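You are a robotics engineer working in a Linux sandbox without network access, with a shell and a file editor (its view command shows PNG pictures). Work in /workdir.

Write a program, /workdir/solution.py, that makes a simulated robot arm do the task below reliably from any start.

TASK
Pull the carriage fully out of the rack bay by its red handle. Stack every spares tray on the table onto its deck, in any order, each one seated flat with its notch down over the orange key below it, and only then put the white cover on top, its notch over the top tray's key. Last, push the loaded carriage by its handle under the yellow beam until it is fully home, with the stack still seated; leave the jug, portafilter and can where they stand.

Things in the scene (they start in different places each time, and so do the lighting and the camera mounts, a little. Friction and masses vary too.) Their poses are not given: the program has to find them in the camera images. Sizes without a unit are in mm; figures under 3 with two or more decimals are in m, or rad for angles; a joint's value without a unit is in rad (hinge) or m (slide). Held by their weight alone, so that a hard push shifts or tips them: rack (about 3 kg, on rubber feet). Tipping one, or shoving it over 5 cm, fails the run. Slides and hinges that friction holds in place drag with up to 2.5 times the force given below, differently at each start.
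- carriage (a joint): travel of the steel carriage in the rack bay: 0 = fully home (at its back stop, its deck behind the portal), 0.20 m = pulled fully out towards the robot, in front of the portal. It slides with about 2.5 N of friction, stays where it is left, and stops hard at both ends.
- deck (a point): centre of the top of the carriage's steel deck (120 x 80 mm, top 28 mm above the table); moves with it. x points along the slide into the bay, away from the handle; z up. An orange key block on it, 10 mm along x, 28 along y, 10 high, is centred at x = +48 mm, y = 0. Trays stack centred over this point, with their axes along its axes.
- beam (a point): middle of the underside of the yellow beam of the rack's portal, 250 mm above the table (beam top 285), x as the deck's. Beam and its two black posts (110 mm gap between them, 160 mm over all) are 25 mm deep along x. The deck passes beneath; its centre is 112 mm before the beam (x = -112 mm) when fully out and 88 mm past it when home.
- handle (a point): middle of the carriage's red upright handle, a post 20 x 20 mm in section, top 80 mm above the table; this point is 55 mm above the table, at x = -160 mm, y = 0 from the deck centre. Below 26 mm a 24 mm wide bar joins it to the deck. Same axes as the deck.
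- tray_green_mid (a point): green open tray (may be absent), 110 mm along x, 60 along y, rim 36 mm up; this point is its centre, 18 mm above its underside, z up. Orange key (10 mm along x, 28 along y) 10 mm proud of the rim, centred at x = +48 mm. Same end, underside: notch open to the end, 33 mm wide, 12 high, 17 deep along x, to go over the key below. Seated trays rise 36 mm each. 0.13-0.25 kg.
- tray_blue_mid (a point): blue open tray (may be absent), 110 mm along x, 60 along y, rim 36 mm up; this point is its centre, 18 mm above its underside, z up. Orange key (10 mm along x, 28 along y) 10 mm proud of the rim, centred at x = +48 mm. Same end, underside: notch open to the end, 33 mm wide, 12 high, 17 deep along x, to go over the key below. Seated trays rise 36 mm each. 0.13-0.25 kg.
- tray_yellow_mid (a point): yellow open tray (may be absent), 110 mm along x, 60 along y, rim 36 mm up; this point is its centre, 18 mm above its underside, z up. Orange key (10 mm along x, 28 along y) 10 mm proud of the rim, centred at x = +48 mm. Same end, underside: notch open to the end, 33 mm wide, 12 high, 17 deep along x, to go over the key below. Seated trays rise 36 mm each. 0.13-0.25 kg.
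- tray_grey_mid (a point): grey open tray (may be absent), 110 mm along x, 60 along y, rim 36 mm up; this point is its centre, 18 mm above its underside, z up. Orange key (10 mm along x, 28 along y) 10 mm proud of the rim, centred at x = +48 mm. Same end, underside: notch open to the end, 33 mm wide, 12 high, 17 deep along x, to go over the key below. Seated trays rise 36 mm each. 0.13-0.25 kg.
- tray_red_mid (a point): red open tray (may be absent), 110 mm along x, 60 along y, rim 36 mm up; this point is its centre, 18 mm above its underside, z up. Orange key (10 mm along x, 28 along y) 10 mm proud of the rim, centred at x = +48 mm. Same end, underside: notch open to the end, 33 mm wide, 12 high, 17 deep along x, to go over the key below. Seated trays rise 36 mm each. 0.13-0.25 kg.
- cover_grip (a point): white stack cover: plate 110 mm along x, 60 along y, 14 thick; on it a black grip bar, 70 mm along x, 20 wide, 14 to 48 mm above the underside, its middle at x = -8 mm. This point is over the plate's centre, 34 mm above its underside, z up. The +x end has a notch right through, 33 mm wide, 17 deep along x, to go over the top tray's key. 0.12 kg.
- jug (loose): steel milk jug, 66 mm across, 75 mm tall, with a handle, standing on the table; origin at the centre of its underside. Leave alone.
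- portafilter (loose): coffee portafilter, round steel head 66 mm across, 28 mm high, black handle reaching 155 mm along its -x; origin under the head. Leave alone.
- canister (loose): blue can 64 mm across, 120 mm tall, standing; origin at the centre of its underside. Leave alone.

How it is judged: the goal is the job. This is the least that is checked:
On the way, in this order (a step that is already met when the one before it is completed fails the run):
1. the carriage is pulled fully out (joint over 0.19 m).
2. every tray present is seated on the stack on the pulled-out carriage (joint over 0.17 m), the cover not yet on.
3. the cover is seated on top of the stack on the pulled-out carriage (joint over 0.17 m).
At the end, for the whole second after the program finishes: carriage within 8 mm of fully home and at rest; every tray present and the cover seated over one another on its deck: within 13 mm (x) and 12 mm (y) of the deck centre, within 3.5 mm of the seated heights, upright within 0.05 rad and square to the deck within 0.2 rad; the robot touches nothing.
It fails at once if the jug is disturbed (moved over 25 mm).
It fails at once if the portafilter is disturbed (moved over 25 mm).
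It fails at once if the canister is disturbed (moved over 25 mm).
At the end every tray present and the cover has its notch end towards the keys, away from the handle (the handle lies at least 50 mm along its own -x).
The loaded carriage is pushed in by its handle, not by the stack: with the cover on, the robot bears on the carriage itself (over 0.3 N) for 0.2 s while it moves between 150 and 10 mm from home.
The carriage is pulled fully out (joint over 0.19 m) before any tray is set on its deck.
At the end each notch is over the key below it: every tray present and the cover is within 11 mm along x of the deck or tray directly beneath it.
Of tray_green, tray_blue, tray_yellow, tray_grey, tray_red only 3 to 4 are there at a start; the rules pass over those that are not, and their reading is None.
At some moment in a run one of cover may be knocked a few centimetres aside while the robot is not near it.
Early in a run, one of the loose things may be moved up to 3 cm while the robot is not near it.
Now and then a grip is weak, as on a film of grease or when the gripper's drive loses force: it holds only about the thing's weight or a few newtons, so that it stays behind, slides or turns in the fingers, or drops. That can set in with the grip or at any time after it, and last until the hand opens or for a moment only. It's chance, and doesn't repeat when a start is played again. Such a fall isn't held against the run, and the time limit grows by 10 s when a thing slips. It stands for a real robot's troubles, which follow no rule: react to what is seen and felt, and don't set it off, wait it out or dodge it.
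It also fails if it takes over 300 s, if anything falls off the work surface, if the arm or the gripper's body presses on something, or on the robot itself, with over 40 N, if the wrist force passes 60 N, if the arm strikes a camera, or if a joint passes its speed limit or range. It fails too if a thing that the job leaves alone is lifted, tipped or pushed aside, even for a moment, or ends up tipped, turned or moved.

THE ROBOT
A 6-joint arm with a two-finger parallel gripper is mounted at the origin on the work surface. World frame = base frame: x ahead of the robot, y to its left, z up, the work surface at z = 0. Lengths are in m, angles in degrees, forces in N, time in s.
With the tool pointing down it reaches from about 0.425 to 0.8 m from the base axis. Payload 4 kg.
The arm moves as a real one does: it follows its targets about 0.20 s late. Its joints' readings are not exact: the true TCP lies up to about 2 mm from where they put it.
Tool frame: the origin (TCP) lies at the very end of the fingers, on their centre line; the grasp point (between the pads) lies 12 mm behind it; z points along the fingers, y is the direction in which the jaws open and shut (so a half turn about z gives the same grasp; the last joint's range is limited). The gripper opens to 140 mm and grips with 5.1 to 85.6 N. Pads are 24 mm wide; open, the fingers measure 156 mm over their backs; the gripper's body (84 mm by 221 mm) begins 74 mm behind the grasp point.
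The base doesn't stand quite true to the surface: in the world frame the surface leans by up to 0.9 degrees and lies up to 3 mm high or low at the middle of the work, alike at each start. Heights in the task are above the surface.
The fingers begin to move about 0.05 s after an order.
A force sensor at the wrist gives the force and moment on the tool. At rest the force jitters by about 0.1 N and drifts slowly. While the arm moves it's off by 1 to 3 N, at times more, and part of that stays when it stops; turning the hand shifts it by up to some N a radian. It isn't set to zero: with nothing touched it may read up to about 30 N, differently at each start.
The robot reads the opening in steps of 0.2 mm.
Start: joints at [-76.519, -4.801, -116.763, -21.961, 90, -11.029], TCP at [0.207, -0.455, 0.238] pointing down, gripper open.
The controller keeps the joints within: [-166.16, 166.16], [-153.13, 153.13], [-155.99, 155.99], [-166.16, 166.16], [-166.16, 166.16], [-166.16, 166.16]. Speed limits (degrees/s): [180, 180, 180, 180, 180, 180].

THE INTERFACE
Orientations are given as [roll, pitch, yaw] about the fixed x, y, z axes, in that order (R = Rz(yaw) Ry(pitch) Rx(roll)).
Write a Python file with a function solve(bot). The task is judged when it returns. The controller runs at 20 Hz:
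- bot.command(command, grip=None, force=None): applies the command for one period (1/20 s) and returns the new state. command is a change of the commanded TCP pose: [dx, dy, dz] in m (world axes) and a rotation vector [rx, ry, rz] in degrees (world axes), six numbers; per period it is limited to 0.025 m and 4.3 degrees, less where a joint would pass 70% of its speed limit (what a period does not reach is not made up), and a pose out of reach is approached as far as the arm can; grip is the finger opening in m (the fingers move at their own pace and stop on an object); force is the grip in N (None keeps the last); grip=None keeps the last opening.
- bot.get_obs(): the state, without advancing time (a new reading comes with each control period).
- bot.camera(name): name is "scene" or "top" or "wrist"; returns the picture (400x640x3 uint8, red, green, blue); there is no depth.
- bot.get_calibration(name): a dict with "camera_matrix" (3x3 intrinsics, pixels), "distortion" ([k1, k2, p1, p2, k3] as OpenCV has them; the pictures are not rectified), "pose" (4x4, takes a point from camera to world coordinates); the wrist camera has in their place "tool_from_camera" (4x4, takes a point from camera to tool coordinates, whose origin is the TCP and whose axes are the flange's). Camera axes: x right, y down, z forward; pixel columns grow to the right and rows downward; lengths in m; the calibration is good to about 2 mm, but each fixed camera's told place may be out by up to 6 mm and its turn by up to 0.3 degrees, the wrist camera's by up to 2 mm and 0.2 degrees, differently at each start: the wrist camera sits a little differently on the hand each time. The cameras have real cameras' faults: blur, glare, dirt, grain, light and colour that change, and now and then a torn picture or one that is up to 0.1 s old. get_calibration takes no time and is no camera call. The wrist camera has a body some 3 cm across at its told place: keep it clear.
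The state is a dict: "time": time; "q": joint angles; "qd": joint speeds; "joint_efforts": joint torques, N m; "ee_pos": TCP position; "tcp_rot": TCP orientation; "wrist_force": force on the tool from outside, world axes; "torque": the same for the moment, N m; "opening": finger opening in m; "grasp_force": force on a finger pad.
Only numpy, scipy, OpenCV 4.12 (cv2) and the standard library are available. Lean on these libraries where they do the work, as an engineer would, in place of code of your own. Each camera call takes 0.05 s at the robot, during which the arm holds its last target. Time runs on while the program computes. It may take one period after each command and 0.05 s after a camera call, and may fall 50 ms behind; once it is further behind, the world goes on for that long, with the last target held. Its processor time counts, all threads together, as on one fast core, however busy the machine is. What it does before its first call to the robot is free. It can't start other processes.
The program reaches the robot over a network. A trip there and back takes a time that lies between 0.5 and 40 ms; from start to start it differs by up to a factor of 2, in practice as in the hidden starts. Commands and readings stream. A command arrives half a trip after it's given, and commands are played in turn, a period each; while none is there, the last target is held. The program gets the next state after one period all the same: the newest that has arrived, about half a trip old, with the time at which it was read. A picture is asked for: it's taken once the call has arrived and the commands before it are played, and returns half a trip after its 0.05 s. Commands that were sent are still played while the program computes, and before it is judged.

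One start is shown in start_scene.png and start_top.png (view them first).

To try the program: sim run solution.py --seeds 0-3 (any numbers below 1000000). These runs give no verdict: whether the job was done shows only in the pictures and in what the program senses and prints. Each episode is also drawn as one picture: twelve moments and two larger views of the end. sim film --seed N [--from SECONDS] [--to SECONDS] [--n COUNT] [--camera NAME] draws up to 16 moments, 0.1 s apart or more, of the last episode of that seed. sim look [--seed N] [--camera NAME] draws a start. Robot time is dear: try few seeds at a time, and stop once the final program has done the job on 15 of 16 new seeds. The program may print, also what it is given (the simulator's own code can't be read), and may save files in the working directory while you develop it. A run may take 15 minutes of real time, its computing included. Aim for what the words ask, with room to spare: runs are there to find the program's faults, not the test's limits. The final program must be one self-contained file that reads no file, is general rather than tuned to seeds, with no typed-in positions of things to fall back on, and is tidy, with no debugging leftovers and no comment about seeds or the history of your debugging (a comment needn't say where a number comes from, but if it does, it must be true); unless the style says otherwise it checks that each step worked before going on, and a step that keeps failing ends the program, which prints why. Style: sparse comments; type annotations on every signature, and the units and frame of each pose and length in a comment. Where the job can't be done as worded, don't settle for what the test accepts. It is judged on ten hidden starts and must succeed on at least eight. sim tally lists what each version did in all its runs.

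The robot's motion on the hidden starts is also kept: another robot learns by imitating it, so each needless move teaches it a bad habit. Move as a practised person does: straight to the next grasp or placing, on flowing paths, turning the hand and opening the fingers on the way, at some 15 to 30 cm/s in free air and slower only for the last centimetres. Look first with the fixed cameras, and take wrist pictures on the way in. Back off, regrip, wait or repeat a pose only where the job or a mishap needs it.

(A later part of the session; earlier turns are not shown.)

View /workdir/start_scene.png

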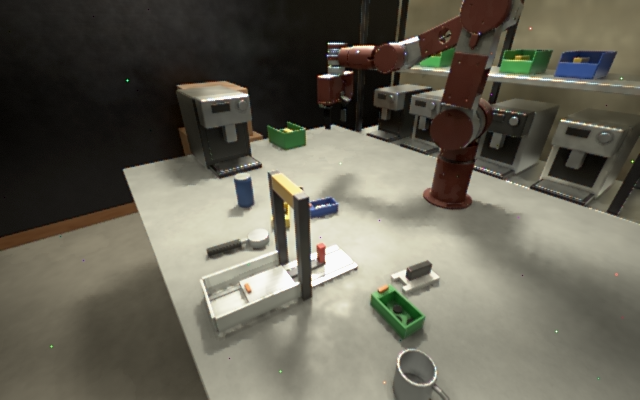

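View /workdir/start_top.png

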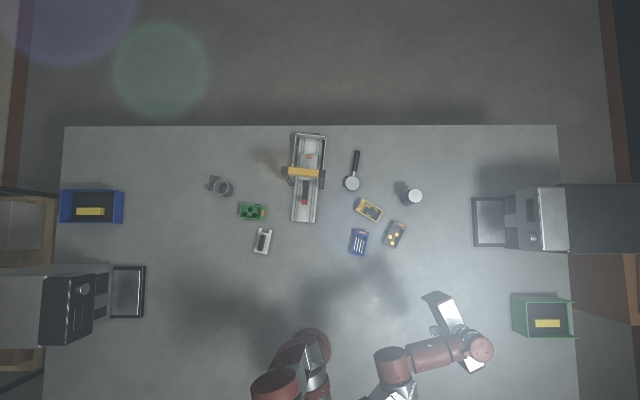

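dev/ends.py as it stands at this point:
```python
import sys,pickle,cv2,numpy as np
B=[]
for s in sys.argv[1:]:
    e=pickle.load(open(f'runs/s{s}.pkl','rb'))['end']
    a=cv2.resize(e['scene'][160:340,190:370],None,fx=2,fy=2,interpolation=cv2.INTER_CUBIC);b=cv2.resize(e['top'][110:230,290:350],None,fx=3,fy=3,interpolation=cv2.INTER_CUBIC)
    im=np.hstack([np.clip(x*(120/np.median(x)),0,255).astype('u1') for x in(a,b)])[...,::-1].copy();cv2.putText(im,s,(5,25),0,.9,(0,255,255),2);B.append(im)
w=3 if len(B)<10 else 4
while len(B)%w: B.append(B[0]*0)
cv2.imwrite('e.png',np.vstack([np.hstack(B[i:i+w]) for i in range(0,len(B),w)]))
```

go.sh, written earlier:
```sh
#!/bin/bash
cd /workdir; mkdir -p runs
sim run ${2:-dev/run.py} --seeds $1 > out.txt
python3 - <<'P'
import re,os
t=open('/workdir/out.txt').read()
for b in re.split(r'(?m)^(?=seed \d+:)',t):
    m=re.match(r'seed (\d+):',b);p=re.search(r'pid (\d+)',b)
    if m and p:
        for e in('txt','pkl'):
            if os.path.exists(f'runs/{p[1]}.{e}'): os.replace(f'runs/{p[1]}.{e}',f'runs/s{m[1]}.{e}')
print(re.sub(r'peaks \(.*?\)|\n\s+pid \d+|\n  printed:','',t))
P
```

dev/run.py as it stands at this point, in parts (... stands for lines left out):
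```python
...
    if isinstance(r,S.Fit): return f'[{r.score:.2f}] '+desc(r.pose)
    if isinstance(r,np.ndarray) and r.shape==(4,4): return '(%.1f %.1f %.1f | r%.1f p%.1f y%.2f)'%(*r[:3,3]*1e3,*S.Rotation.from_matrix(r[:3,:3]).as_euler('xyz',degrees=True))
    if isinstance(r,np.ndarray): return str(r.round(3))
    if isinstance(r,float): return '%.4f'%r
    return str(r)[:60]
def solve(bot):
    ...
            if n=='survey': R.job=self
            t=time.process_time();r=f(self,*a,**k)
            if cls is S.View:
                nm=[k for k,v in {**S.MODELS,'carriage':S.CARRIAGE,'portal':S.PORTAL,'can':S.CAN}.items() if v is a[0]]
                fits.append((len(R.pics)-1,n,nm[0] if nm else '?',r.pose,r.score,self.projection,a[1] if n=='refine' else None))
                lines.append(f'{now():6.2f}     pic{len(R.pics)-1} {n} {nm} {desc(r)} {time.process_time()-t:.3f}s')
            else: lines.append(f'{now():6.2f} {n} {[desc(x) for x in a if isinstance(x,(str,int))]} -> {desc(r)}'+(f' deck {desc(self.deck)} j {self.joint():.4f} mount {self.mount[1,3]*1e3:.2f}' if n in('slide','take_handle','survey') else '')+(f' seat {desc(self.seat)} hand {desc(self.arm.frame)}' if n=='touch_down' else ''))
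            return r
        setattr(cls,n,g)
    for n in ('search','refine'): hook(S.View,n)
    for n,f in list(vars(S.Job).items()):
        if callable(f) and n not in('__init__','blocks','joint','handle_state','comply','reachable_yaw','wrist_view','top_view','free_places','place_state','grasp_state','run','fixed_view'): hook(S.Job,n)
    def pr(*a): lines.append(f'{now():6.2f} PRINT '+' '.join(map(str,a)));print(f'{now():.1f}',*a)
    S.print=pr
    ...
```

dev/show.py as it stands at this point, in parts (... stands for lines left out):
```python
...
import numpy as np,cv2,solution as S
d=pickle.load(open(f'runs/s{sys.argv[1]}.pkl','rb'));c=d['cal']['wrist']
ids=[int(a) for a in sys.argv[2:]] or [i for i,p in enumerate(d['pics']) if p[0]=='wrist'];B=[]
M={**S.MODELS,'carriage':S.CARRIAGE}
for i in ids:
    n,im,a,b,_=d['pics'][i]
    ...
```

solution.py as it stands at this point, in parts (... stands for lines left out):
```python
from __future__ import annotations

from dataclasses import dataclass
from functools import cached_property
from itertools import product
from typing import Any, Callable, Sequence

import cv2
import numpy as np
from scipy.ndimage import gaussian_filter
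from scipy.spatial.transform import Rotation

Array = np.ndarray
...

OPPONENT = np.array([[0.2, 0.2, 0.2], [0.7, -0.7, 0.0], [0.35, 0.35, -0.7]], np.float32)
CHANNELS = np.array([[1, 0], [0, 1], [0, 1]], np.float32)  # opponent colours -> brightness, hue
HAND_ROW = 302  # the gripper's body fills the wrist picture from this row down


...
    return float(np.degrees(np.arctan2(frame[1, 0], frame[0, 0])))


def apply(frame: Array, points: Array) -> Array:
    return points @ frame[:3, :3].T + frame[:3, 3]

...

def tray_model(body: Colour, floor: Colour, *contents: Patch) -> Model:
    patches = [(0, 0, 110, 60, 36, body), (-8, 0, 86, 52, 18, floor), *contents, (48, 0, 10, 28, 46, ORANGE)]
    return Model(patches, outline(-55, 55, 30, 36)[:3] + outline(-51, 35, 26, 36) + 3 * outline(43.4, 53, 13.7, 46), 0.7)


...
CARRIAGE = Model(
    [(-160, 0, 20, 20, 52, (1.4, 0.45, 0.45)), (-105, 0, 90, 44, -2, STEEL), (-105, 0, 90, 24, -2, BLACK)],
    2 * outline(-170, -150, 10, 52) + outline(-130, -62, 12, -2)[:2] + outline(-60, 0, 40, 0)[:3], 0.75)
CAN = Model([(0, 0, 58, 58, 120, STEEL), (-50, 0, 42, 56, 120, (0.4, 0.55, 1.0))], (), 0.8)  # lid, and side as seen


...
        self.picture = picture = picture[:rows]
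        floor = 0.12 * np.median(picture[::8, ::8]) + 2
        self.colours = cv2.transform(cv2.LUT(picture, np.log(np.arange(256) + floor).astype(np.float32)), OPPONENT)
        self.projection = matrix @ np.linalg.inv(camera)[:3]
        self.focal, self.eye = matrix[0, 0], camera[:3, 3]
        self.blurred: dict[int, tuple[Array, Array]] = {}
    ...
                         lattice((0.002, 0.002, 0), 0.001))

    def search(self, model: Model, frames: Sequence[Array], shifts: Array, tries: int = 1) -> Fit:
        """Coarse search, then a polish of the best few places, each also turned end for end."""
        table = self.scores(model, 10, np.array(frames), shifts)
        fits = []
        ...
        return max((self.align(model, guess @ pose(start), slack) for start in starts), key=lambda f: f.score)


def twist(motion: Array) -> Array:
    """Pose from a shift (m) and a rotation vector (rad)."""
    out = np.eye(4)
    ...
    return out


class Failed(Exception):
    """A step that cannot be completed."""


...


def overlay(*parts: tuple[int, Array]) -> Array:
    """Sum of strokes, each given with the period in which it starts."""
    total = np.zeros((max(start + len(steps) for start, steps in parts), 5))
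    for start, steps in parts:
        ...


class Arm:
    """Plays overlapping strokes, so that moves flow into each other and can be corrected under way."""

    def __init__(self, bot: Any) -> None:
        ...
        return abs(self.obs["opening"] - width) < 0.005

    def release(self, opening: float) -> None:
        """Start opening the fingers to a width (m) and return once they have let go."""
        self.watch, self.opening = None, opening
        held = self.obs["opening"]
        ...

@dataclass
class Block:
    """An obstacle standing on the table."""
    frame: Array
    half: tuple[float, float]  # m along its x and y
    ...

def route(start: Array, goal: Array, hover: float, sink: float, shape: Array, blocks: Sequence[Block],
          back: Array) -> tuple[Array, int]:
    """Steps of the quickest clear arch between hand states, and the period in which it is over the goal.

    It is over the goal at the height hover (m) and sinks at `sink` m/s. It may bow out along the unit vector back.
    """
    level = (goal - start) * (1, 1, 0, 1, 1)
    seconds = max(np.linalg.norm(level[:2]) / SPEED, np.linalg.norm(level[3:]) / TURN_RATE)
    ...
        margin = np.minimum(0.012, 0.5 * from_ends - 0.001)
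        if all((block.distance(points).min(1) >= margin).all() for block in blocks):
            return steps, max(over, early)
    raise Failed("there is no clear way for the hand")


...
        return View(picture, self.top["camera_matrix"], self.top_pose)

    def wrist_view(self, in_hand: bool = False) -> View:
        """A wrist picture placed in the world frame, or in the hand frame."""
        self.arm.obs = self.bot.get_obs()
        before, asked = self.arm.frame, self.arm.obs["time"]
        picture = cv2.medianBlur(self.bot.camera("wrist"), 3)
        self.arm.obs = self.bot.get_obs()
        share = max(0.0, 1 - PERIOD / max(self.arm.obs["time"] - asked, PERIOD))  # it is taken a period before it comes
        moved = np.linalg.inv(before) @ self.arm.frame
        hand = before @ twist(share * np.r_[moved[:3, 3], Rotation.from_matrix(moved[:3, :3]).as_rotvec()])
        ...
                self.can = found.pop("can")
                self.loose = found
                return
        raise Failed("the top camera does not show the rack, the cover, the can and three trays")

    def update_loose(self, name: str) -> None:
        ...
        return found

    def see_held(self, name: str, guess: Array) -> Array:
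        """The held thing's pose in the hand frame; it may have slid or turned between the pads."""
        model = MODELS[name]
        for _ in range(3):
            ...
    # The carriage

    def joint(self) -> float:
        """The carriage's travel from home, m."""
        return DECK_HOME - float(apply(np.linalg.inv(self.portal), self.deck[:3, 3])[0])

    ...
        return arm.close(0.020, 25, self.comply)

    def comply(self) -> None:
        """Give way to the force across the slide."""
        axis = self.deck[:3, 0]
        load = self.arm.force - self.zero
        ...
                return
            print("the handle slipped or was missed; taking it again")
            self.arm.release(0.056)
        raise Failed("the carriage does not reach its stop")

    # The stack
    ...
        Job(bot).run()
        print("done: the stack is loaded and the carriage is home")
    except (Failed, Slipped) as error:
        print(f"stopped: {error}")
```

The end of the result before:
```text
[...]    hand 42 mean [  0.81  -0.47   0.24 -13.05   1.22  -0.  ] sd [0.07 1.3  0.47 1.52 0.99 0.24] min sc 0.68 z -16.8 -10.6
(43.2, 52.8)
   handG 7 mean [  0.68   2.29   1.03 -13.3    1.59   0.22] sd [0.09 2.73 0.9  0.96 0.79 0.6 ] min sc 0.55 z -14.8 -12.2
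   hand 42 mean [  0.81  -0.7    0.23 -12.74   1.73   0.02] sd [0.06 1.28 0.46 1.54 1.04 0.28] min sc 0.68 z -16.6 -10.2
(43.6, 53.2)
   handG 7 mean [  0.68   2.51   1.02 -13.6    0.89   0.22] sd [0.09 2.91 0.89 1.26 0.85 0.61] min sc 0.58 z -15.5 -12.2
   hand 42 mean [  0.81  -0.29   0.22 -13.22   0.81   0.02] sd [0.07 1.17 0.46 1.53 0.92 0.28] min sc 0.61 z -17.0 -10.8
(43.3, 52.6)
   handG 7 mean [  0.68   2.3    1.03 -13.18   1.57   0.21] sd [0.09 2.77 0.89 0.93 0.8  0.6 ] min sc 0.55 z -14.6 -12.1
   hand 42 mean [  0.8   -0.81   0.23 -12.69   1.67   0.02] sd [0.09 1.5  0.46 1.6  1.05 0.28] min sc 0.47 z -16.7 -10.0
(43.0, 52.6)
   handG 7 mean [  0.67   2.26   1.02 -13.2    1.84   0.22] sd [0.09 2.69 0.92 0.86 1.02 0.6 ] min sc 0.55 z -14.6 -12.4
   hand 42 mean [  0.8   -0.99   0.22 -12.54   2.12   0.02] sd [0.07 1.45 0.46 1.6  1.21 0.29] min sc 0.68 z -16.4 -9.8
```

```bash
cd /workdir; python3 - <<'E'
s=open('solution.py').read()
head=s[:s.index("class Failed")]
head=head.replace("outline(43.4, 53, 13.7, 46)","outline(43.7, 53.3, 13.7, 46)")
head='"""Load the spares trays and their cover onto the rack\'s carriage and push it home."""\n'+head
head=head.replace('''def apply(''','''def pitch_of(frame: Array) -> float:
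    return float(np.degrees(np.arcsin(-frame[2, 0])))


def tilt_of(frame: Array) -> float:
    return float(np.degrees(np.arccos(np.clip(frame[2, 2], -1, 1))))


def wrap(angle: float) -> float:
    return (angle + 180) % 360 - 180


def gap(a: Array, b: Array) -> float:
    """Level distance between two poses, m."""
    return float(np.linalg.norm(a[:2, 3] - b[:2, 3]))


def twist(motion: Array) -> Array:
    """Pose from a shift (m) and a rotation vector (rad)."""
    out = np.eye(4)
    out[:3, :3], out[:3, 3] = cv2.Rodrigues(motion[3:])[0], motion[:3]
    return out


def apply(''',1)
head=head[:head.rindex("def twist(")]
head=head.replace("CAN = Model(","""DECK = Model([(15, 0, 90, 70, 0, (1.0, 1.0, 1.0)), (48, 0, 10, 28, 10, ORANGE)],
             outline(-20, 60, 40, 0)[:2] + 3 * outline(43, 53, 13.7, 10), 0.9)
CAN = Model(""")
head=head.replace('''    def busy(''','''    def tumble(self, model: Model, guess: Array) -> Fit:
        """Best match of any tilt and height near the guess, by ever smaller steps."""
        centre = pose((0, 0, 0.03))
        sight = guess[:3, 3] - self.eye
        axes = np.array([(1, 0, 0), (0, 1, 0), 3 * sight / np.linalg.norm(sight)])
        fit = Fit(guess, 0.0)
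        for size in (10, 10, 10, 6, 6, 4, 2.5, 1.5):  # degrees, and 0.4 mm
            frames = [fit.pose @ centre @ pose((0, 0, 0), *turn) @ inv(centre) for turn in lattice((size,) * 3, size)]
            fit = self.best(model, 4, frames, lattice((1, 1, 1), 1) @ axes * size * 0.0004)
        return fit

    def busy(''').replace("np.linalg.inv(","inv(").replace("import numpy as np\n","import numpy as np\nfrom numpy.linalg import inv\n")
head=head.replace("Coarse search, then a polish of the best few places, each also turned end for end.","Coarse search over the poses and shifts (m), then a polish of the best few distinct hits.")
head=head.replace("HAND_ROW = 302  # the gripper's body fills the wrist picture from this row down","HAND_ROW, FINGER_ROW = 302, 222  # rows of the wrist picture at which the gripper's body and fingers begin")
open('dev/part1.py','w').write(head)
E
cat > dev/part2.py <<'E'
class Failed(Exception):
    """A step that cannot be completed."""


class Dropped(Exception):
    """The load has left the fingers."""


# A hand state is [x, y, z of the TCP in m, yaw, lean in degrees]; a positive lean points the fingers forwards.
# The hand frame is at the TCP, with x towards the wrist camera and z up the fingers.
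PERIOD = 0.05  # s
SPEED, TURN_RATE = 0.27, 78.0  # m/s and degrees/s in free air
PADS = np.array([0, 0, 0.012])  # the grasp point: m, hand frame
UP = np.array([0, 0, 1.0, 0, 0])


def hand_frame(state: Array) -> Array:
    return pose(state[:3], state[3], -state[4])


def hand_state(frame: Array) -> Array:
    """The state nearest to a hand frame that the last joint allows."""
    x, y = frame[:2, 3]
    base = np.degrees(np.arctan2(y, x) - np.arcsin(0.096 / np.hypot(x, y)))  # the arm's plane is 96 mm off its axis
    return np.r_[frame[:3, 3], base + np.clip(wrap(yaw_of(frame) - base), -164, 164), -pitch_of(frame)]


def stroke(change: Array, seconds: float, ramp: float = 0.4) -> Array:
    """Steps, one a period, that make a change in seconds + ramp with smooth ends."""
    shape = np.convolve(np.ones(max(1, int(np.ceil(seconds / PERIOD)))), np.hanning(round(ramp / PERIOD) + 2)[1:-1])
    return np.outer(shape / shape.sum(), change)


def overlay(*parts: tuple[int, Array]) -> Array:
    """Sum of strokes, each given with the period in which it starts."""
    total = np.zeros((max(start + len(steps) for start, steps in parts), 5))
    for start, steps in parts:
        total[start:start + len(steps)] += steps
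    return total


class Arm:
    """Plays overlapping strokes, so that moves flow into each other and can be corrected under way."""

    def __init__(self, bot: Any) -> None:
        self.bot = bot
        self.obs = bot.get_obs()
        self.target = np.array([0.207, -0.455, 0.238, self.obs["tcp_rot"][2], 0.0])  # the arm's stated start
        self.plan = np.zeros((0, 5))
        self.opening, self.squeeze = 0.14, 20.0  # m, N
        self.load_width = 0.0  # m; while it is set, losing the load raises Dropped

    @property
    def goal(self) -> Array:
        return self.target + self.plan.sum(0)

    @property
    def frame(self) -> Array:
        """The measured hand frame."""
        roll, pitch, yaw = self.obs["tcp_rot"]
        return pose(self.obs["ee_pos"], yaw, pitch, roll) @ pose(roll=180)

    @property
    def force(self) -> Array:
        return np.array(self.obs["wrist_force"])

    def add(self, steps: Array) -> None:
        self.plan = overlay((0, self.plan), (0, steps))

    def aim(self, goal: Array, speed: float = SPEED, ramp: float = 0.3) -> None:
        """Add the stroke (m/s, s) that makes the planned motion end at the hand state."""
        change = goal - self.goal
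        seconds = max(np.linalg.norm(change[:3]) / speed, np.linalg.norm(change[3:]) / TURN_RATE)
        self.add(stroke(change, seconds, ramp))

    def brake(self) -> None:
        self.plan = self.plan[:3] * np.array([0.75, 0.5, 0.25])[:len(self.plan), None]

    def halt(self) -> None:
        """Take back the target's lead, so that the arm stops pushing."""
        self.plan = np.r_[self.obs["ee_pos"] - self.target[:3], 0, 0][None]

    def step(self) -> None:
        wanted = self.plan[0] if len(self.plan) else np.zeros(5)
        x, y = self.target[:2]
        last_joint = np.degrees((x * wanted[1] - y * wanted[0]) / (x * x + y * y)) - wanted[3]
        excess = max(1, np.linalg.norm(wanted[:3]) / 0.024, np.linalg.norm(wanted[3:]) / 4.25, abs(last_joint) / 6)
        change = wanted / excess  # the controller would drop the rest, so it is carried over
        turn = hand_frame(self.target + change)[:3, :3] @ hand_frame(self.target)[:3, :3].T
        self.obs = self.bot.command(np.r_[change[:3], Rotation.from_matrix(turn).as_rotvec(degrees=True)],
                                    grip=self.opening, force=self.squeeze)
        self.target, self.plan = self.target + change, self.plan[1:]
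        if excess > 1:
            self.add((wanted - change)[None])
        if self.obs["opening"] < self.load_width - 0.006:
            self.load_width = 0.0
            raise Dropped

    def run(self, periods: int) -> None:
        for _ in range(periods):
            self.step()

    def arrive(self, within: float = 0.002) -> None:
        """Finish the plan in free air and let the lagging arm come within a distance (m) of its end."""
        for _ in range(3):
            while len(self.plan):
                self.step()
            for _ in range(14):
                if np.linalg.norm(self.obs["ee_pos"] - self.target[:3]) < within:
                    return
                self.step()
            goal, self.target = self.target, hand_state(self.frame)
            self.aim(goal, 0.1)
        raise Failed("the arm does not reach its target")

    def close(self, width: float, force: float, each: Callable[[], None] = lambda: None) -> bool:
        """Close the fingers with a force (N); true if they bear on something of the width (m)."""
        self.opening, self.squeeze = 0.0, force
        for _ in range(24):
            before = self.obs["opening"]
            self.step()
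            each()
            if self.obs["opening"] < width - 0.006:
                return False
            if before - self.obs["opening"] < 0.0005 and self.obs["grasp_force"] > 0.5 * force:
                return self.obs["opening"] < width + 0.004
        return False

    def release(self, opening: float, meanwhile: Callable[[], None] = lambda: None) -> None:
        """Start opening the fingers to a width (m) and return once they have let go."""
        self.load_width, self.opening = 0.0, opening
        clear = min(self.obs["opening"] + 0.012, opening - 0.003)
        self.step()
        meanwhile()
        for _ in range(20):
            self.step()
            if self.obs["opening"] > clear:
                return
        raise Failed("the fingers do not open")

    def touch_down(self, floor: float, firm: float = 6.0) -> float:
        """Sink until something is felt, expected at the TCP height floor (m); returns how far above that it was.

        Well above the floor it takes the force `firm` (N) to count.
        """
        forces = [self.force[2]]
        while self.target[2] > floor - 0.008:
            pace = np.clip(0.012 + 5 * (self.target[2] - floor - 0.001), 0.012, 0.04) * PERIOD
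            planned = -self.plan[0, 2] if len(self.plan) else 0
            self.add(-UP[None] * max(pace - planned, 0))
            self.step()
            forces.append(self.force[2])
            if forces[-1] - np.median(forces[:9]) > (3.5 if self.obs["ee_pos"][2] < floor + 0.005 else firm):
                break
        self.halt()
        return self.obs["ee_pos"][2] - floor


@dataclass
class Block:
    """An obstacle standing on the table."""
    frame: Array
    half: tuple[float, float]  # m along its x and y
    top: float  # m, world z

    def distance(self, points: Array) -> Array:
        outside = np.maximum(abs((points[..., :2] - self.frame[:2, 3]) @ self.frame[:2, :2]) - self.half, 0)
        return np.sqrt((outside ** 2).sum(-1) + np.maximum(points[..., 2] - self.top, 0) ** 2)


def ring(half_x: float, half_y: float, z: float, x: float = 0) -> Array:
    """Points around a level rectangle, m."""
    corners = np.array([(1, 1), (-1, 1), (-1, -1), (1, -1), (1, 1)]) * (half_x, half_y) + (x, 0)
    flat = np.vstack([np.linspace(a, b, int(np.linalg.norm(b - a) / 0.02) + 1, endpoint=False)
                      for a, b in zip(corners, corners[1:])])
    return np.c_[flat, np.full(len(flat), z)]


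def hand_shape(opening: float, padding: float) -> Array:
    """Points on the fingertips, the wrist camera and the gripper's body grown by a padding: m, hand frame."""
    body = [ring(0.042 + padding, 0.111 + padding, z) for z in (0.086 - padding / 2, 0.18)]
    return np.vstack([*body, ring(0.015, 0.015, 0.166, 0.069), ring(0.012, opening / 2 + 0.008, 0)])


def clearance(points: Array, blocks: Sequence[Block]) -> float:
    return min(float(block.distance(points).min()) for block in blocks)


def route(start: Array, goal: Array, hover: float, sink: float, shape: Array, blocks: Sequence[Block],
          back: Array) -> tuple[Array, int]:
    """Steps of the quickest clear arch between hand states, and the period in which it is over the goal.

    It is over the goal at the height hover (m) and sinks at `sink` m/s. It may bow out along the unit vector back.
    """
    flat = (goal - start) * (1, 1, 0, 1, 1)
    speed = SPEED if max(np.hypot(*start[:2]), np.hypot(*goal[:2])) < 0.75 else 0.15  # gently near full stretch
    seconds = max(np.linalg.norm(flat[:2]) / speed, np.linalg.norm(flat[3:]) / TURN_RATE)
    across = stroke(flat, seconds)
    phase = np.r_[0, np.cumsum(stroke(np.ones(1), seconds))]
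    bow = np.outer(np.diff(4 * phase * (1 - phase)), np.r_[back[:2], 0, 0, 0])
    lowest = max(start[2], hover + 0.01)
    options = product((0, 0.025, 0.05, 0.08, 0.12, 0.17), (0, 3, 5, 8, 12, 17, 25), (0, 0.02, 0.04, 0.06, 0.09))
    for extra, delay, depth in sorted(options, key=lambda o: 9 * o[0] + PERIOD * o[1] + 5 * o[2]):
        rise, fall = lowest + extra - start[2], lowest + extra - goal[2]
        up, down = stroke(UP * rise, rise / 0.22, 0.3), stroke(-UP * fall, fall / sink)
        early = int(np.searchsorted(-np.cumsum(down[:, 2]), lowest + extra - hover))
        over = max(delay + len(across), early + (len(up) - 4) * (rise > 0))
        steps = overlay((0, up), (delay, across + depth * bow), (over - early, down))
        states = (start + np.cumsum(steps, 0))[:over]
        turns = Rotation.from_euler("yz", states[:, [4, 3]] * (-1, 1), degrees=True).as_matrix()
        points = shape @ turns.transpose(0, 2, 1) + states[:, None, :3]
        from_ends = [np.linalg.norm((states - end) * (1, 1, 0, 0.001, 0.001), axis=1) for end in (start, goal)]
        margin = np.minimum(0.012, 0.5 * np.minimum(*from_ends) - 0.001)
        if all((block.distance(points).min(1) >= margin).all() for block in blocks):
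            return steps, over
    raise Failed("there is no clear way for the hand")


@dataclass(frozen=True)
class Grip:
    """How a kind of thing is held, m."""
    width: float
    opening: float
    height: float  # of the TCP over the thing's underside


GRIPS = {name: Grip(0.020, 0.052, 0.022) if name == "cover" else Grip(0.060, 0.088, 0.012) for name in MODELS}
HANDLE_GRIP = Grip(0.020, 0.056, 0.051)
HANDLE = np.array([-0.160, 0, 0.035])  # where the pads take it: m, carriage frame
TRAY_RISE, KEY_HEIGHT = 0.036, 0.010  # m
TRAVEL, DECK_HOME, DECK_HEIGHT = 0.200, 0.088, 0.028  # m; the deck's home is along x of the portal
OUT, HOME = -1, 1
TRIES = 5
AROUND = [pose(yaw=a) for a in range(-180, 180, 15)]
GRID = lattice((0.88, 0.6, 0), 0.008)
WORKSPACE = GRID[(GRID[:, 0] > 0.3) & (np.linalg.norm(GRID, axis=1) < 0.85)]  # places on the table, m


def level(frame: Array, z: float) -> Array:
    """The frame set upright at the height z (m)."""
    return pose((*frame[:2, 3], z), yaw_of(frame))


def is_on(thing: Array, seat: Array, along: float, across: float, turn: float) -> bool:
    """Whether a thing lies flat on a seat, within distances (m) along and across it and a turn (degrees)."""
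    error = inv(seat) @ thing
    return bool((abs(error[:3, 3]) < (along, across, 0.007)).all() and abs(yaw_of(error)) < turn
                and tilt_of(error) < 3.6)


class Job:
    def __init__(self, bot: Any) -> None:
        self.bot, self.arm = bot, Arm(bot)
        self.fixed = {name: dict(bot.get_calibration(name)) for name in ("top", "scene")}
        wrist = bot.get_calibration("wrist")
        self.matrix = np.array(wrist["camera_matrix"])
        self.mount = pose(roll=180) @ wrist["tool_from_camera"]  # the wrist camera in the hand frame
        self.rectify = cv2.initUndistortRectifyMap(self.matrix, np.array(wrist["distortion"]), None, self.matrix,
                                                   (640, 400), cv2.CV_16SC2)
        self.portal, self.deck, self.can = np.eye(4), np.eye(4), np.eye(4)
        self.loose: dict[str, Array] = {}  # things still to be stacked
        self.spots: dict[str, Array] = {}  # where they lay on the table
        self.stack: dict[str, Array] = {}  # seated things, lowest first, in the carriage frame
        self.doubtful: set[str] = set()  # trays that showed only faintly in the fixed cameras
        self.astray: set[str] = set()  # things that have fallen or been knocked to an unknown pose
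        self.shaken = False  # the stack needs a look before the next thing goes on
        self.unloaded = np.zeros(3)  # wrist force before the handle was gripped, N

    # Looking

    def fixed_view(self, camera: str = "top", count: int = 1) -> View:
        picture = np.median([self.bot.camera(camera) for _ in range(count)], 0).astype(np.uint8)
        return View(picture, self.fixed[camera]["camera_matrix"], self.fixed[camera]["pose"])

    def wrist_view(self, in_hand: bool = False, rows: int = HAND_ROW) -> View:
        """A wrist picture placed in the world frame, or in the hand frame."""
        self.arm.obs = self.bot.get_obs()
        before, asked = self.arm.frame, self.arm.obs["time"]
        picture = cv2.medianBlur(self.bot.camera("wrist"), 3)
        self.arm.obs = self.bot.get_obs()
        share = 1 - PERIOD / max(self.arm.obs["time"] - asked, PERIOD)  # it was taken a period before it came
        moved = inv(before) @ self.arm.frame
        hand = before @ twist(share * np.r_[moved[:3, 3], Rotation.from_matrix(moved[:3, :3]).as_rotvec()])
        camera = self.mount if in_hand else hand @ self.mount
        return View(cv2.remap(picture, *self.rectify, cv2.INTER_LINEAR), self.matrix, camera, rows)

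    def survey(self) -> None:
        """Find the rack, the trays, the cover and the can with the fixed cameras."""
        for _ in range(TRIES):
            view = self.fixed_view(count=3)
            portal = view.search(PORTAL, [pose(yaw=a) for a in range(-40, 41, 8)], view.busy(WORKSPACE, 0.15, 0.285), 2)
            rails = lattice((0.108, 0.012, 0), 0.003) @ portal.pose[:3, :3].T
            carriage = view.best(CARRIAGE, 4, [portal.pose @ pose((DECK_HOME - TRAVEL / 2, 0, DECK_HEIGHT))], rails)
            carriage = view.best(CARRIAGE, 4, [carriage.pose], lattice((0.003, 0.003, 0), 0.001))
            local = apply(inv(portal.pose), WORKSPACE)
            places = view.busy(WORKSPACE[(abs(local[:, 1]) > 0.09) | (local[:, 0] < -0.22)], 0.2)
            fits = {name: view.search(model, AROUND, places, 3) for name, model in {**MODELS, "can": CAN}.items()}
            found: dict[str, Array] = {}
            for name in sorted(fits, key=lambda n: (n in TRAYS and fits[n].score < 0.56, -fits[n].score)):
                fit = fits[name]
                surplus = name in TRAYS and len(set(found) & set(TRAYS)) == 4
                if surplus or fit.score < 0.35 or any(gap(fit.pose, other) < 0.08 for other in found.values()):
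                    continue
                if fit.score > 0.5 or name not in TRAYS or fit.score + self.second_opinion(name, fit.pose) > 0.88:
                    found[name] = fit.pose
            if min(portal.score, carriage.score) > 0.55 and {"cover", "can"} <= set(found) and len(found) >= 5:
                self.portal, self.deck, self.can = portal.pose, carriage.pose, found.pop("can")
                self.loose, self.spots = found, dict(found)
                self.doubtful = {name for name in TRAYS if fits[name].score < 0.56}
                return
        raise Failed("the top camera does not show the rack, the cover, the can and three trays")

    def second_opinion(self, name: str, place: Array) -> float:
        return self.fixed_view("scene").search(MODELS[name], [place], lattice((0.016, 0.016, 0), 0.008)).score

    def look_around(self) -> None:
        """See from above whether the things on the table have been moved."""
        view = self.fixed_view()
        for name in set(self.loose) - self.astray:
            reach, turn = (0.08, 60) if name == "cover" else (0.032, 15)  # m, degrees
            fit = view.search(MODELS[name], [self.loose[name] @ pose(yaw=a) for a in range(-turn, turn + 1, 15)],
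                              lattice((reach, reach, 0), 0.008))
            if fit.score > 0.56:
                self.loose[name] = fit.pose
        can = view.search(CAN, [self.can], lattice((0.04, 0.04, 0), 0.008))
        if can.score > 0.56:
            self.can = can.pose

    def check_cover(self) -> None:
        """See from above that the cover is still seated; if not, it is loose again."""
        if "cover" not in self.stack:
            return
        seat = self.deck @ self.stack["cover"]
        for _ in range(3):
            fit = self.fixed_view().polish(COVER, seat)
            if fit.score > 0.4 and is_on(fit.pose, seat, 0.0075, 0.0075, 7):
                return
        print("the cover does not look seated any more")
        self.unstack("cover")

    def see_carriage(self, reach: float) -> Array | None:
        """The deck's pose from the wrist, if it is within reach (m) along the slide of where it is thought to be."""
        view = self.wrist_view()
        rough = view.search(CARRIAGE, [self.deck], lattice((reach, 0.024, 0), 0.008) @ self.deck[:3, :3].T)
        fit = view.refine(CARRIAGE, rough.pose, (3, 4, 1.5, 0.3, 0.3, 2))
        return level(fit.pose, self.deck[2, 3]) if rough.score > 0.5 and fit.score > 0.45 else None

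    def see_on_table(self, name: str) -> Array | None:
        """The pose of a thing that lies on the table below the hand."""
        view, model, known = self.wrist_view(), MODELS[name], self.loose[name]
        rough = view.search(model, [known @ pose(yaw=a + b) for a in (0, 180) for b in range(-45, 46, 15)],
                            lattice((0.056, 0.056, 0), 0.008), 2)
        if rough.score < 0.5:
            return None
        fit = view.refine(model, rough.pose, (3, 3, 4, 0.7, 0.7, 3))
        return level(fit.pose if fit.score > 0.5 else rough.pose, 0)

    def see_astray(self, name: str, near: Array) -> Array | None:
        """The pose of a thing that has come to rest, perhaps tilted or on something, near a pose below the hand."""
        view, model = self.wrist_view(), MODELS[name]
        places = lattice((0.12, 0.12, 0), 0.008) + (*near[:2, 3], 0)
        heights = {0.0, 0.03}
        if gap(near, self.deck) < 0.2:
            heights |= {self.seat()[2, 3], self.seat()[2, 3] / 2}
        fits = []
        for z in heights:
            view.blurred.clear()
            rough = view.search(model, AROUND, places + (0, 0, z), 2)
            for start in (rough, view.tumble(model, rough.pose)):
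                fit = view.refine(model, start.pose, (3, 3, 6, 5, 5, 3))
                match = view.best(model, 4, [fit.pose], np.zeros((1, 3))).score
                if match > 0.45 and fit.score > 0.5 and fit.pose[2, 3] > -0.02:
                    fits.append(Fit(fit.pose, match + fit.score))
        return max(fits, key=lambda f: f.score).pose if fits else None

    def see_held(self, name: str, guess: Array) -> Array | None:
        """The held thing's pose in the hand frame; it may have slid or turned between the pads."""
        model, slack = MODELS[name], (3, 1.5, 3, 0.5, 2, 0.7)
        view = self.wrist_view(in_hand=True)
        fit = view.refine(model, guess, slack)
        if fit.score < 0.6:
            starts = [pose((0, 0, z), pitch=a) @ guess for z in (0, -0.007, -0.014) for a in (-12, -6, 0, 6, 12)]
            fit = max([fit] + [view.align(model, start, slack) for start in starts], key=lambda f: f.score)
        return fit.pose if fit.score > 0.5 else None

    def see_at(self, model: Model, seat: Array, rows: int = HAND_ROW) -> Array | None:
        """The pose of a thing on the stack, from the wrist, if it is about on the seat."""
        view = self.wrist_view(rows=rows)
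        rough = view.search(model, [seat], lattice((0.008, 0.008, 0), 0.008))
        fit = max((view.refine(model, start, (3, 2, 3, 1.5, 2.5, 1.5)) for start in (seat, rough.pose)),
                  key=lambda f: f.score)
        return fit.pose if fit.score > 0.5 else None

    # Moving

    def seat(self) -> Array:
        """Where the next thing's underside belongs."""
        below = [frame for name, frame in self.stack.items() if name != "cover"]
        return self.deck @ (below[-1] @ pose((0, 0, TRAY_RISE)) if below else pose((-0.002, 0, 0)))

    def blocks(self, without: str = "") -> list[Block]:
        seat = self.seat()
        out = [Block(self.portal, (0.0125, 0.08), 0.285), Block(self.can, (0.033, 0.033), 0.12),
               Block(self.deck @ pose(HANDLE), (0.01, 0.01), self.deck[2, 3] + 0.052),
               Block(seat, (0.057, 0.032), seat[2, 3] + 0.048 * ("cover" in self.stack)),
               Block(seat @ pose((0.048, 0, 0)), (0.007, 0.016), seat[2, 3] + KEY_HEIGHT)]
        return out + [Block(level(frame, 0), (0.059, 0.034), frame[2, 3] + 0.05 + 0.055 * (1 - frame[2, 2] ** 2) ** 0.5)
                      for name, frame in self.loose.items() if name != without]

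    def travel(self, goal: Array, hover: float, sink: float = 0.17, load: Array | None = None) -> int:
        """Plan a flowing move to a hand state, with a load (pose in the hand frame) if any; see route."""
        shape = hand_shape(0.09, 0.012)
        if load is not None:
            shape = np.vstack([shape, apply(load, ring(0.055, 0.03, 0))])
        steps, over = route(self.arm.goal, goal, hover, sink, shape, self.blocks(), -self.portal[:3, 0])
        self.arm.plan = overlay((0, self.arm.plan), (max(len(self.arm.plan) - 1, 0), steps))
        return over + len(self.arm.plan) - len(steps)

    # The carriage

    def joint(self) -> float:
        """The carriage's travel from home, m."""
        return DECK_HOME - float(apply(inv(self.portal), self.deck[:3, 3])[0])

    def handle_state(self, ahead: float = 0) -> Array:
        """Hand state on the handle once moved `ahead` m; it leans back to keep the camera off the beam."""
        lean = 15 - 10 * (self.joint() - ahead) / TRAVEL
        return hand_state(self.deck @ pose(HANDLE + (ahead, 0, 0), pitch=-lean) @ pose(-PADS))

    def reach_handle(self, first: bool) -> None:
        """Bring the open fingers around the handle; the first time, this also trues up the top camera."""
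        arm, expected, joint = self.arm, self.deck, self.joint()
        arm.opening = HANDLE_GRIP.opening
        short = np.r_[self.deck[:3, :3] @ (-0.03, 0, 0.03), 0, 0] * (joint < 0.1)  # well clear of the beam
        arm.run(self.travel(self.handle_state() + short, self.deck[2, 3] + 0.1, 0.14) + 3)
        for last in (False, True):
            if first:
                seen = self.see_carriage(0.024)
                self.deck = self.deck if seen is None else seen
                self.portal = self.deck @ pose((joint - DECK_HOME, 0, -DECK_HEIGHT))
            if not last:
                arm.aim(self.handle_state(), 0.12)
                arm.run(len(arm.plan) + 3)
        if first:
            arm.add(stroke(self.handle_state() - arm.goal, 0, 0.1))
            error = pose(apply(self.deck, HANDLE) - apply(expected, HANDLE))
            self.fixed["top"]["pose"], self.can = error @ self.fixed["top"]["pose"], error @ self.can
            self.loose = {name: error @ frame for name, frame in self.loose.items()}
            self.spots = dict(self.loose)

    def comply(self) -> None:
        """Give way to the force across the slide."""
        axis, load = self.deck[:3, 0], self.arm.force - self.unloaded
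        self.arm.add(np.r_[np.clip((load - axis * (axis @ load)) * 6e-5, -5e-4, 5e-4), 0, 0][None])

    def slide(self, sense: int) -> bool:
        """Grip the handle, move the carriage OUT or HOME, and let go; true if it has reached the stop."""
        arm, axis = self.arm, self.deck[:3, 0]
        self.unloaded = arm.force
        if not arm.close(HANDLE_GRIP.width, 25, self.comply):
            arm.release(HANDLE_GRIP.opening)
            return False
        distance = max(self.joint() if sense == HOME else TRAVEL - self.joint(), 0)
        brisk = stroke(np.array([max(distance - 0.002, 0)]), distance / (0.12 if sense == HOME else 0.16), 0.5)[:, 0]
        steps = np.r_[brisk, np.zeros(26)]
        steps[len(brisk) // 2:] = np.maximum(steps[len(brisk) // 2:], 0.015 * PERIOD)  # creep up to the stop
        arm.add(np.diff([self.handle_state(sense * s) for s in np.r_[0, np.cumsum(steps)]], axis=0))
        track, drags, stopped, moved = [apply(arm.frame, PADS)], [6.0] * 4, False, 0.0
        while len(arm.plan) > 1 and arm.obs["opening"] > HANDLE_GRIP.width - 0.003 and not stopped:
            arm.step()
            self.comply()
            track.append(apply(arm.frame, PADS))
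            moved = sense * axis @ (track[-1] - track[0])
            drag = -sense * axis @ (arm.force - self.unloaded)
            stopped = drag > 18 or (moved > distance - 0.012 and drag > np.median(drags[-10:]) + 3.5)
            if moved > 0.003:
                drags.append(drag)
        kept_hold = arm.obs["opening"] > HANDLE_GRIP.width - 0.003
        arm.halt()
        arm.release(HANDLE_GRIP.opening)
        self.deck = pose(axis * sense * moved) @ self.deck
        if not kept_hold:
            return False
        seen = self.see_carriage(0.024)
        self.deck = self.deck if seen is None else seen
        if moved > 0.1:  # the jaws centre on the handle, so their track gives the slide's line best
            slope, cross = np.polyfit(*np.array(track[len(track) // 6:-1])[:, :2].T, 1)
            x, _, z = apply(self.deck, HANDLE)
            self.deck = pose((x, slope * x + cross, z), np.degrees(np.arctan(slope))) @ pose(-HANDLE)
        end = 0.0 if sense == HOME else TRAVEL
        beyond = sense * (end - self.joint())
        if beyond < (-0.007 if stopped else 0.008):
            return False
        self.portal = self.deck @ pose((end - DECK_HOME, 0, -DECK_HEIGHT))
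        return True

    def find_handle(self) -> None:
        """Back off along the slide and up, and look for the handle."""
        ahead = min(self.joint() - TRAVEL + 0.04, 0.04) - 0.07
        self.arm.aim(self.handle_state(max(ahead, self.joint() - TRAVEL, -0.06)) + 0.06 * UP, 0.15)
        self.arm.arrive()
        for _ in range(TRIES):
            seen = self.see_carriage(0.1)
            if seen is not None:
                self.deck = seen
                return
        raise Failed("the wrist camera does not show the handle")

    def move_carriage(self, sense: int) -> None:
        """Take the carriage to a stop, unless the cover turns out to need seating again."""
        for attempt in range(TRIES):
            self.reach_handle(first=sense == OUT and attempt == 0)
            self.check_cover()
            if (sense == HOME and self.loose) or self.slide(sense):
                return
            print("the grip on the handle failed; taking it again")
            self.find_handle()
        raise Failed("the carriage does not reach its stop")

    # The stack

    def unstack(self, name: str) -> None:
        self.loose[name] = self.deck @ self.stack.pop(name)
        self.astray.add(name)
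        self.shaken = True

    def grasp_state(self, name: str) -> Array:
        """The plainest hand state on a loose thing that keeps the hand clear of everything else."""
        thing, grip, blocks = self.loose[name], GRIPS[name], self.blocks(without=name)
        options = product((0, -0.008, 0.008, -0.025, 0.02), (0, -12, 12, -24, 24, 180, 160, -160), (0, 20))
        for shift, turn, lean in sorted(options, key=lambda o: 1500 * abs(o[0]) + min(abs(o[1]), 60) + 2 * o[2]):
            pitch = pitch_of(thing @ pose(yaw=turn)) - lean
            hand = pose(apply(thing, PADS + (shift, 0, grip.height)), yaw_of(thing) + turn, pitch) @ pose(-PADS)
            hand[2, 3] = max(hand[2, 3], 0.01)
            state = hand_state(hand)
            points = apply(hand_frame(state), hand_shape(grip.opening, 0))
            if abs(wrap(state[3] - yaw_of(hand))) < 8 and clearance(points, blocks) > 0.005:
                return state
        raise Failed(f"there is no room to grip the {name} one")

    def locate(self, name: str) -> None:
        """Look from close above for a thing that has fallen or been knocked."""
        arm, near = self.arm, self.loose.pop(name)
        arm.opening = 0.11
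        for _ in range(3):
            surface = self.seat()[2, 3] if gap(near, self.deck) < 0.16 else 0
            goal = hand_state(level(near, surface + 0.125))
            while clearance(apply(hand_frame(goal), hand_shape(0.11, 0.012)), self.blocks()) < 0.012:
                goal += 0.01 * UP
            self.travel(goal, goal[2])
            arm.arrive()
            seen = self.see_astray(name, near)
            seen = self.see_astray(name, near) if seen is None else seen
            if seen is not None:
                self.loose[name] = level(seen, 0) if tilt_of(seen) < 6 and seen[2, 3] < 0.012 else seen
                self.shaken |= gap(seen, self.deck) < 0.16
                return
            park = hand_state(self.deck @ pose((self.joint() - TRAVEL + HANDLE[0], 0, 0.22)))
            self.travel(park, park[2])
            arm.arrive(0.01)
            view = self.fixed_view(count=3)
            near = view.search(MODELS[name], AROUND, view.busy(WORKSPACE, 0.3), 3).pose
        raise Failed(f"the {name} one is not to be found lying the right way up")

    def pick(self, name: str) -> bool:
        """Grip a loose thing; true if it is between the fingers."""
        arm, grip = self.arm, GRIPS[name]
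        if name in self.astray:
            goal = self.grasp_state(name)
            arm.opening = grip.opening + 0.016
            self.travel(goal + 0.045 * UP, goal[2] + 0.06, 0.12)
            arm.arrive(0.004)
            arm.touch_down(goal[2] + 0.007, firm=5)
            return arm.close(grip.width, 30)
        for attempt in range(3):
            goal = self.grasp_state(name)
            over = self.travel(goal, goal[2] + 0.1)
            arm.run(min(over, 8))
            arm.opening = grip.opening
            arm.run(max(over - 8, 0) + 3)
            seen = self.see_on_table(name)
            if seen is None:
                arm.brake()
                arm.arrive()
                seen = self.see_on_table(name)
                if seen is None:
                    return False
            self.doubtful.discard(name)
            self.loose[name] = seen
            change = self.grasp_state(name) - goal
            if len(arm.plan) and np.linalg.norm(change[:2]) < 0.014 and np.linalg.norm(change[3:]) < 10:
                arm.aim(goal + change, ramp=0.25)
                arm.arrive(0.005)
                return arm.close(grip.width, 30)
            arm.brake()
        return False

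    def set_down(self, name: str, held: Array) -> None:
        """Put the load (pose in the hand frame) on a free spot of the table, to be gripped afresh."""
        arm, grip = self.arm, GRIPS[name]
        arm.brake()
        free = [spot for spot in self.spots.values() if all(gap(spot, other) > 0.12 for other in self.loose.values())]
        spot = min(free or [self.spots[name]], key=lambda s: gap(s, arm.frame))
        goal = hand_state(spot @ inv(level(held, -0.065)))
        self.travel(goal, goal[2], 0.15, pose((0, 0, -0.045)))
        arm.arrive(0.01)
        arm.touch_down(grip.height, firm=10)
        self.loose[name] = level(arm.frame @ held, 0)
        arm.release(grip.opening)

    def place_state(self, held: Array, above: float) -> Array:
        """Upright hand state that has the load (pose in the hand frame) `above` m over its seat."""
        droop = 0.055 * max(np.sin(np.radians(abs(pitch_of(held)) - 2.5)), 0)  # of a tilted load's lower end
        return hand_state(self.seat() @ pose((-held[0, 3], 0, above + droop - held[2, 3])))

    def inspect_stack(self, held: Array) -> bool:
        """With the load held to one side, measure what it is to go on; false if that has to be restacked."""
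        seat = self.seat()
        side = np.sign(apply(inv(seat), self.arm.frame[:3, 3])[1]) or 1
        goal = self.place_state(held, 0.03) + np.r_[seat[:3, 1] * side * 0.075, 0, 0]
        self.travel(goal, goal[2], 0.1, held)
        self.arm.arrive()
        name = next(reversed(self.stack), "")
        for _ in range(3):
            below = self.deck @ self.stack[name] if name else self.deck
            seen = self.see_at(MODELS[name] if name else DECK, below, FINGER_ROW)
            if seen is None:
                continue
            seen_level = level(seen, below[2, 3])
            if not name:
                self.portal, self.deck = seen_level @ inv(self.deck) @ self.portal, seen_level
                return True
            if is_on(seen, level(self.deck, below[2, 3]), 0.01, 0.008, 7):
                self.stack[name] = inv(self.deck) @ seen_level
                return True
        if name:
            print(f"the {name} tray has been shifted on the stack")
            self.unstack(name)
        return not name

    def lower(self, name: str, held: Array) -> tuple[Array, float | None]:
        """Carry the load over its seat and lower it until it lands.

        Returns its pose in the hand frame and how far (m) above the seat it landed, None if it needs a new grip.
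        """
        arm = self.arm
        start = self.place_state(held, KEY_HEIGHT + 0.002)
        over = self.travel(start, start[2] + 0.018, 0.1, held)
        for periods in (9, over - 9):  # once it has lifted off, and once it is over the stack
            arm.run(periods)
            seen = self.see_held(name, held)
            if seen is None:
                arm.brake()
                arm.arrive(0.005)
                seen = self.see_held(name, held)
                if seen is None:
                    return held, None
                over = self.travel(start, start[2] + 0.018, 0.1, held)
                arm.run(over * (periods != 9))
            held = seen
            if not is_firm(name, held):
                return held, None
        self.mount[1, 3] -= 0.5 * held[1, 3]  # the jaws centre the load, so an offset is the camera's
        arm.aim(self.place_state(held, KEY_HEIGHT + 0.002), ramp=0.2)
        arm.run(len(arm.plan) - 2)
        return held, arm.touch_down(self.place_state(held, 0)[2])

    def stack_held(self, name: str) -> None:
        """Seat the gripped thing on the stack, or else leave it loose for another try."""
        arm, grip = self.arm, GRIPS[name]
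        held = inv(arm.frame) @ self.loose.pop(name)
        held = pose(held[:3, 3] * (1, 0, 1), 180 * (held[0, 0] < 0), pitch_of(held))
        arm.load_width = grip.width
        for _ in range(3):
            if not is_firm(name, held) or (self.shaken and not self.inspect_stack(held)):
                break
            held, height = self.lower(name, held)
            if height is None:
                print(f"the {name} one has moved in the fingers")
                break
            self.shaken = True
            if height > 0.0065:
                print(f"the {name} one landed {height * 1000:.0f} mm too high")
                continue
            seat = self.seat()
            arm.release(grip.opening, self.look_around)
            self.stack[name] = inv(self.deck) @ seat @ pose((0, 0, 0.6 * np.clip(height, -0.003, 0.005)))
            for _ in range(3):
                seen = self.see_at(MODELS[name], seat)
                if seen is not None and is_on(seen, seat, 0.005, 0.004, 3):
                    self.shaken = False
                    return
            print(f"the {name} one does not look seated")
            self.unstack(name)
            return
        self.set_down(name, held)

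    def fetch(self, name: str) -> None:
        """One try at getting a loose thing onto the stack."""
        arm = self.arm
        if name in self.astray:
            self.locate(name)
            is_next = name != "cover" or len(self.loose) == 1
            if is_next and is_on(self.loose[name], self.seat(), 0.005, 0.003, 3):
                self.stack[name] = inv(self.deck) @ level(self.loose.pop(name), self.seat()[2, 3])
                self.astray.discard(name)
                self.shaken = False
                return
        if not self.pick(name):
            arm.release(GRIPS[name].opening)
            if name in self.doubtful and len(self.loose) + len(self.stack) > 4:
                del self.loose[name]
            else:
                print(f"missed the {name} one")
                self.astray.add(name)
            return
        self.astray.discard(name)
        try:
            self.stack_held(name)
        except Dropped:
            print(f"the {name} one has slipped out of the fingers")
            arm.brake()
            arm.release(GRIPS[name].opening)
            self.loose[name] = level(hand_frame(arm.goal), 0)
            self.astray.add(name)

    def load(self) -> None:
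        """Stack the trays, the farthest first while the stack is low, and then the cover."""
        tries: Counter[str] = Counter()
        while self.loose:
            name = max(self.loose, key=lambda n: (n in self.astray, n != "cover", gap(self.loose[n], self.deck)))
            tries[name] += 1
            if tries[name] > TRIES:
                raise Failed(f"the {name} one cannot be seated on the stack")
            self.fetch(name)

    def run(self) -> None:
        self.survey()
        self.move_carriage(OUT)
        for _ in range(TRIES):
            self.load()
            if self.joint() > 0.004:
                self.move_carriage(HOME)
            self.check_cover()
            if not self.loose:
                return
        raise Failed("the cover does not stay seated")


def is_firm(name: str, held: Array) -> bool:
    """Whether a load (pose in the hand frame) sits well enough in the fingers to be stacked."""
    x, _, z = held[:3, 3]
    return bool(held[0, 0] > 0 and abs(pitch_of(held)) < 7 and -0.011 < x < 0.016 and z > -GRIPS[name].height - 0.011)


def solve(bot: Any) -> None:
    cv2.setNumThreads(1)
    job = Job(bot)
    try:
        job.run()
        print(f"done: {', '.join(job.stack)} stacked and the carriage home")
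    except Failed as error:
        print(f"stopped: {error}")
E
sed -i 's/^from dataclasses/from collections import Counter\nfrom dataclasses/' dev/part1.py
cat dev/part1.py dev/part2.py > solution.py
python3 - <<'E'
s=open('/workdir/dev/run.py').read()
s=s.replace("'run','fixed_view')","'run','fixed_view','seat')").replace("+(f' seat {desc(self.seat)} hand {desc(self.arm.frame)}' if n=='touch_down' else '')","+(f' seat {desc(self.seat())} hand {desc(self.arm.frame)}' if n=='lower' else '')").replace("'take_handle'","'reach_handle'")
s=s.replace("    if isinstance(r,float)","    if isinstance(r,tuple): return ', '.join(map(desc,r))\n    if isinstance(r,float)").replace("('search','refine')","('search','refine','tumble')").replace("'can':S.CAN}","'can':S.CAN,'deck':S.DECK}")
open('/workdir/dev/run.py','w').write(s)
E
sed -i "s/M={\*\*S.MODELS,'carriage':S.CARRIAGE}/M={**S.MODELS,'carriage':S.CARRIAGE,'deck':S.DECK}/" dev/show.py
dev/go.sh 1,3,8,11; python3 dev/ends.py 1 3 8 11
```

View /workdir/e.png

```text
seed 1: ran (46.44 s, 0.68 s of it while the program computed)
  : {'wrist_N': 24.36, 'joint_speed': 0.5}
    44.7 done: grey, yellow, blue, red, cover stacked and the carriage home
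seed 3: ran (51.1 s, 1.36 s of it while the program computed)
  : {'wrist_N': 23.27, 'joint_speed': 0.61}
    28.5 the blue one has moved in the fingers
    28.6 the blue one has slipped out of the fingers
    49.4 done: grey, green, yellow, blue, cover stacked and the carriage home
seed 8: ran (47.01 s, 1.57 s of it while the program computed)
  : {'wrist_N': 21.38, 'joint_speed': 0.55}
    17.9 the yellow one has moved in the fingers
    18.1 the yellow one has slipped out of the fingers
    37.5 the cover one does not look seated
    45.2 done: green, yellow, blue, cover stacked and the carriage home
seed 11: ran (45.98 s, 0.62 s of it while the program computed)
  : {'wrist_N': 14.47, 'joint_speed': 0.52}
    44.3 done: blue, green, yellow, red, cover stacked and the carriage home
seed 1 drawn, picture: /workdir/pics/film_29_1.png
seed 3 drawn, picture: /workdir/pics/film_29_3.png
seed 8 drawn, picture: /workdir/pics/film_29_8.png
seed 11 drawn, picture: /workdir/pics/film_29_11.png
4 run
```

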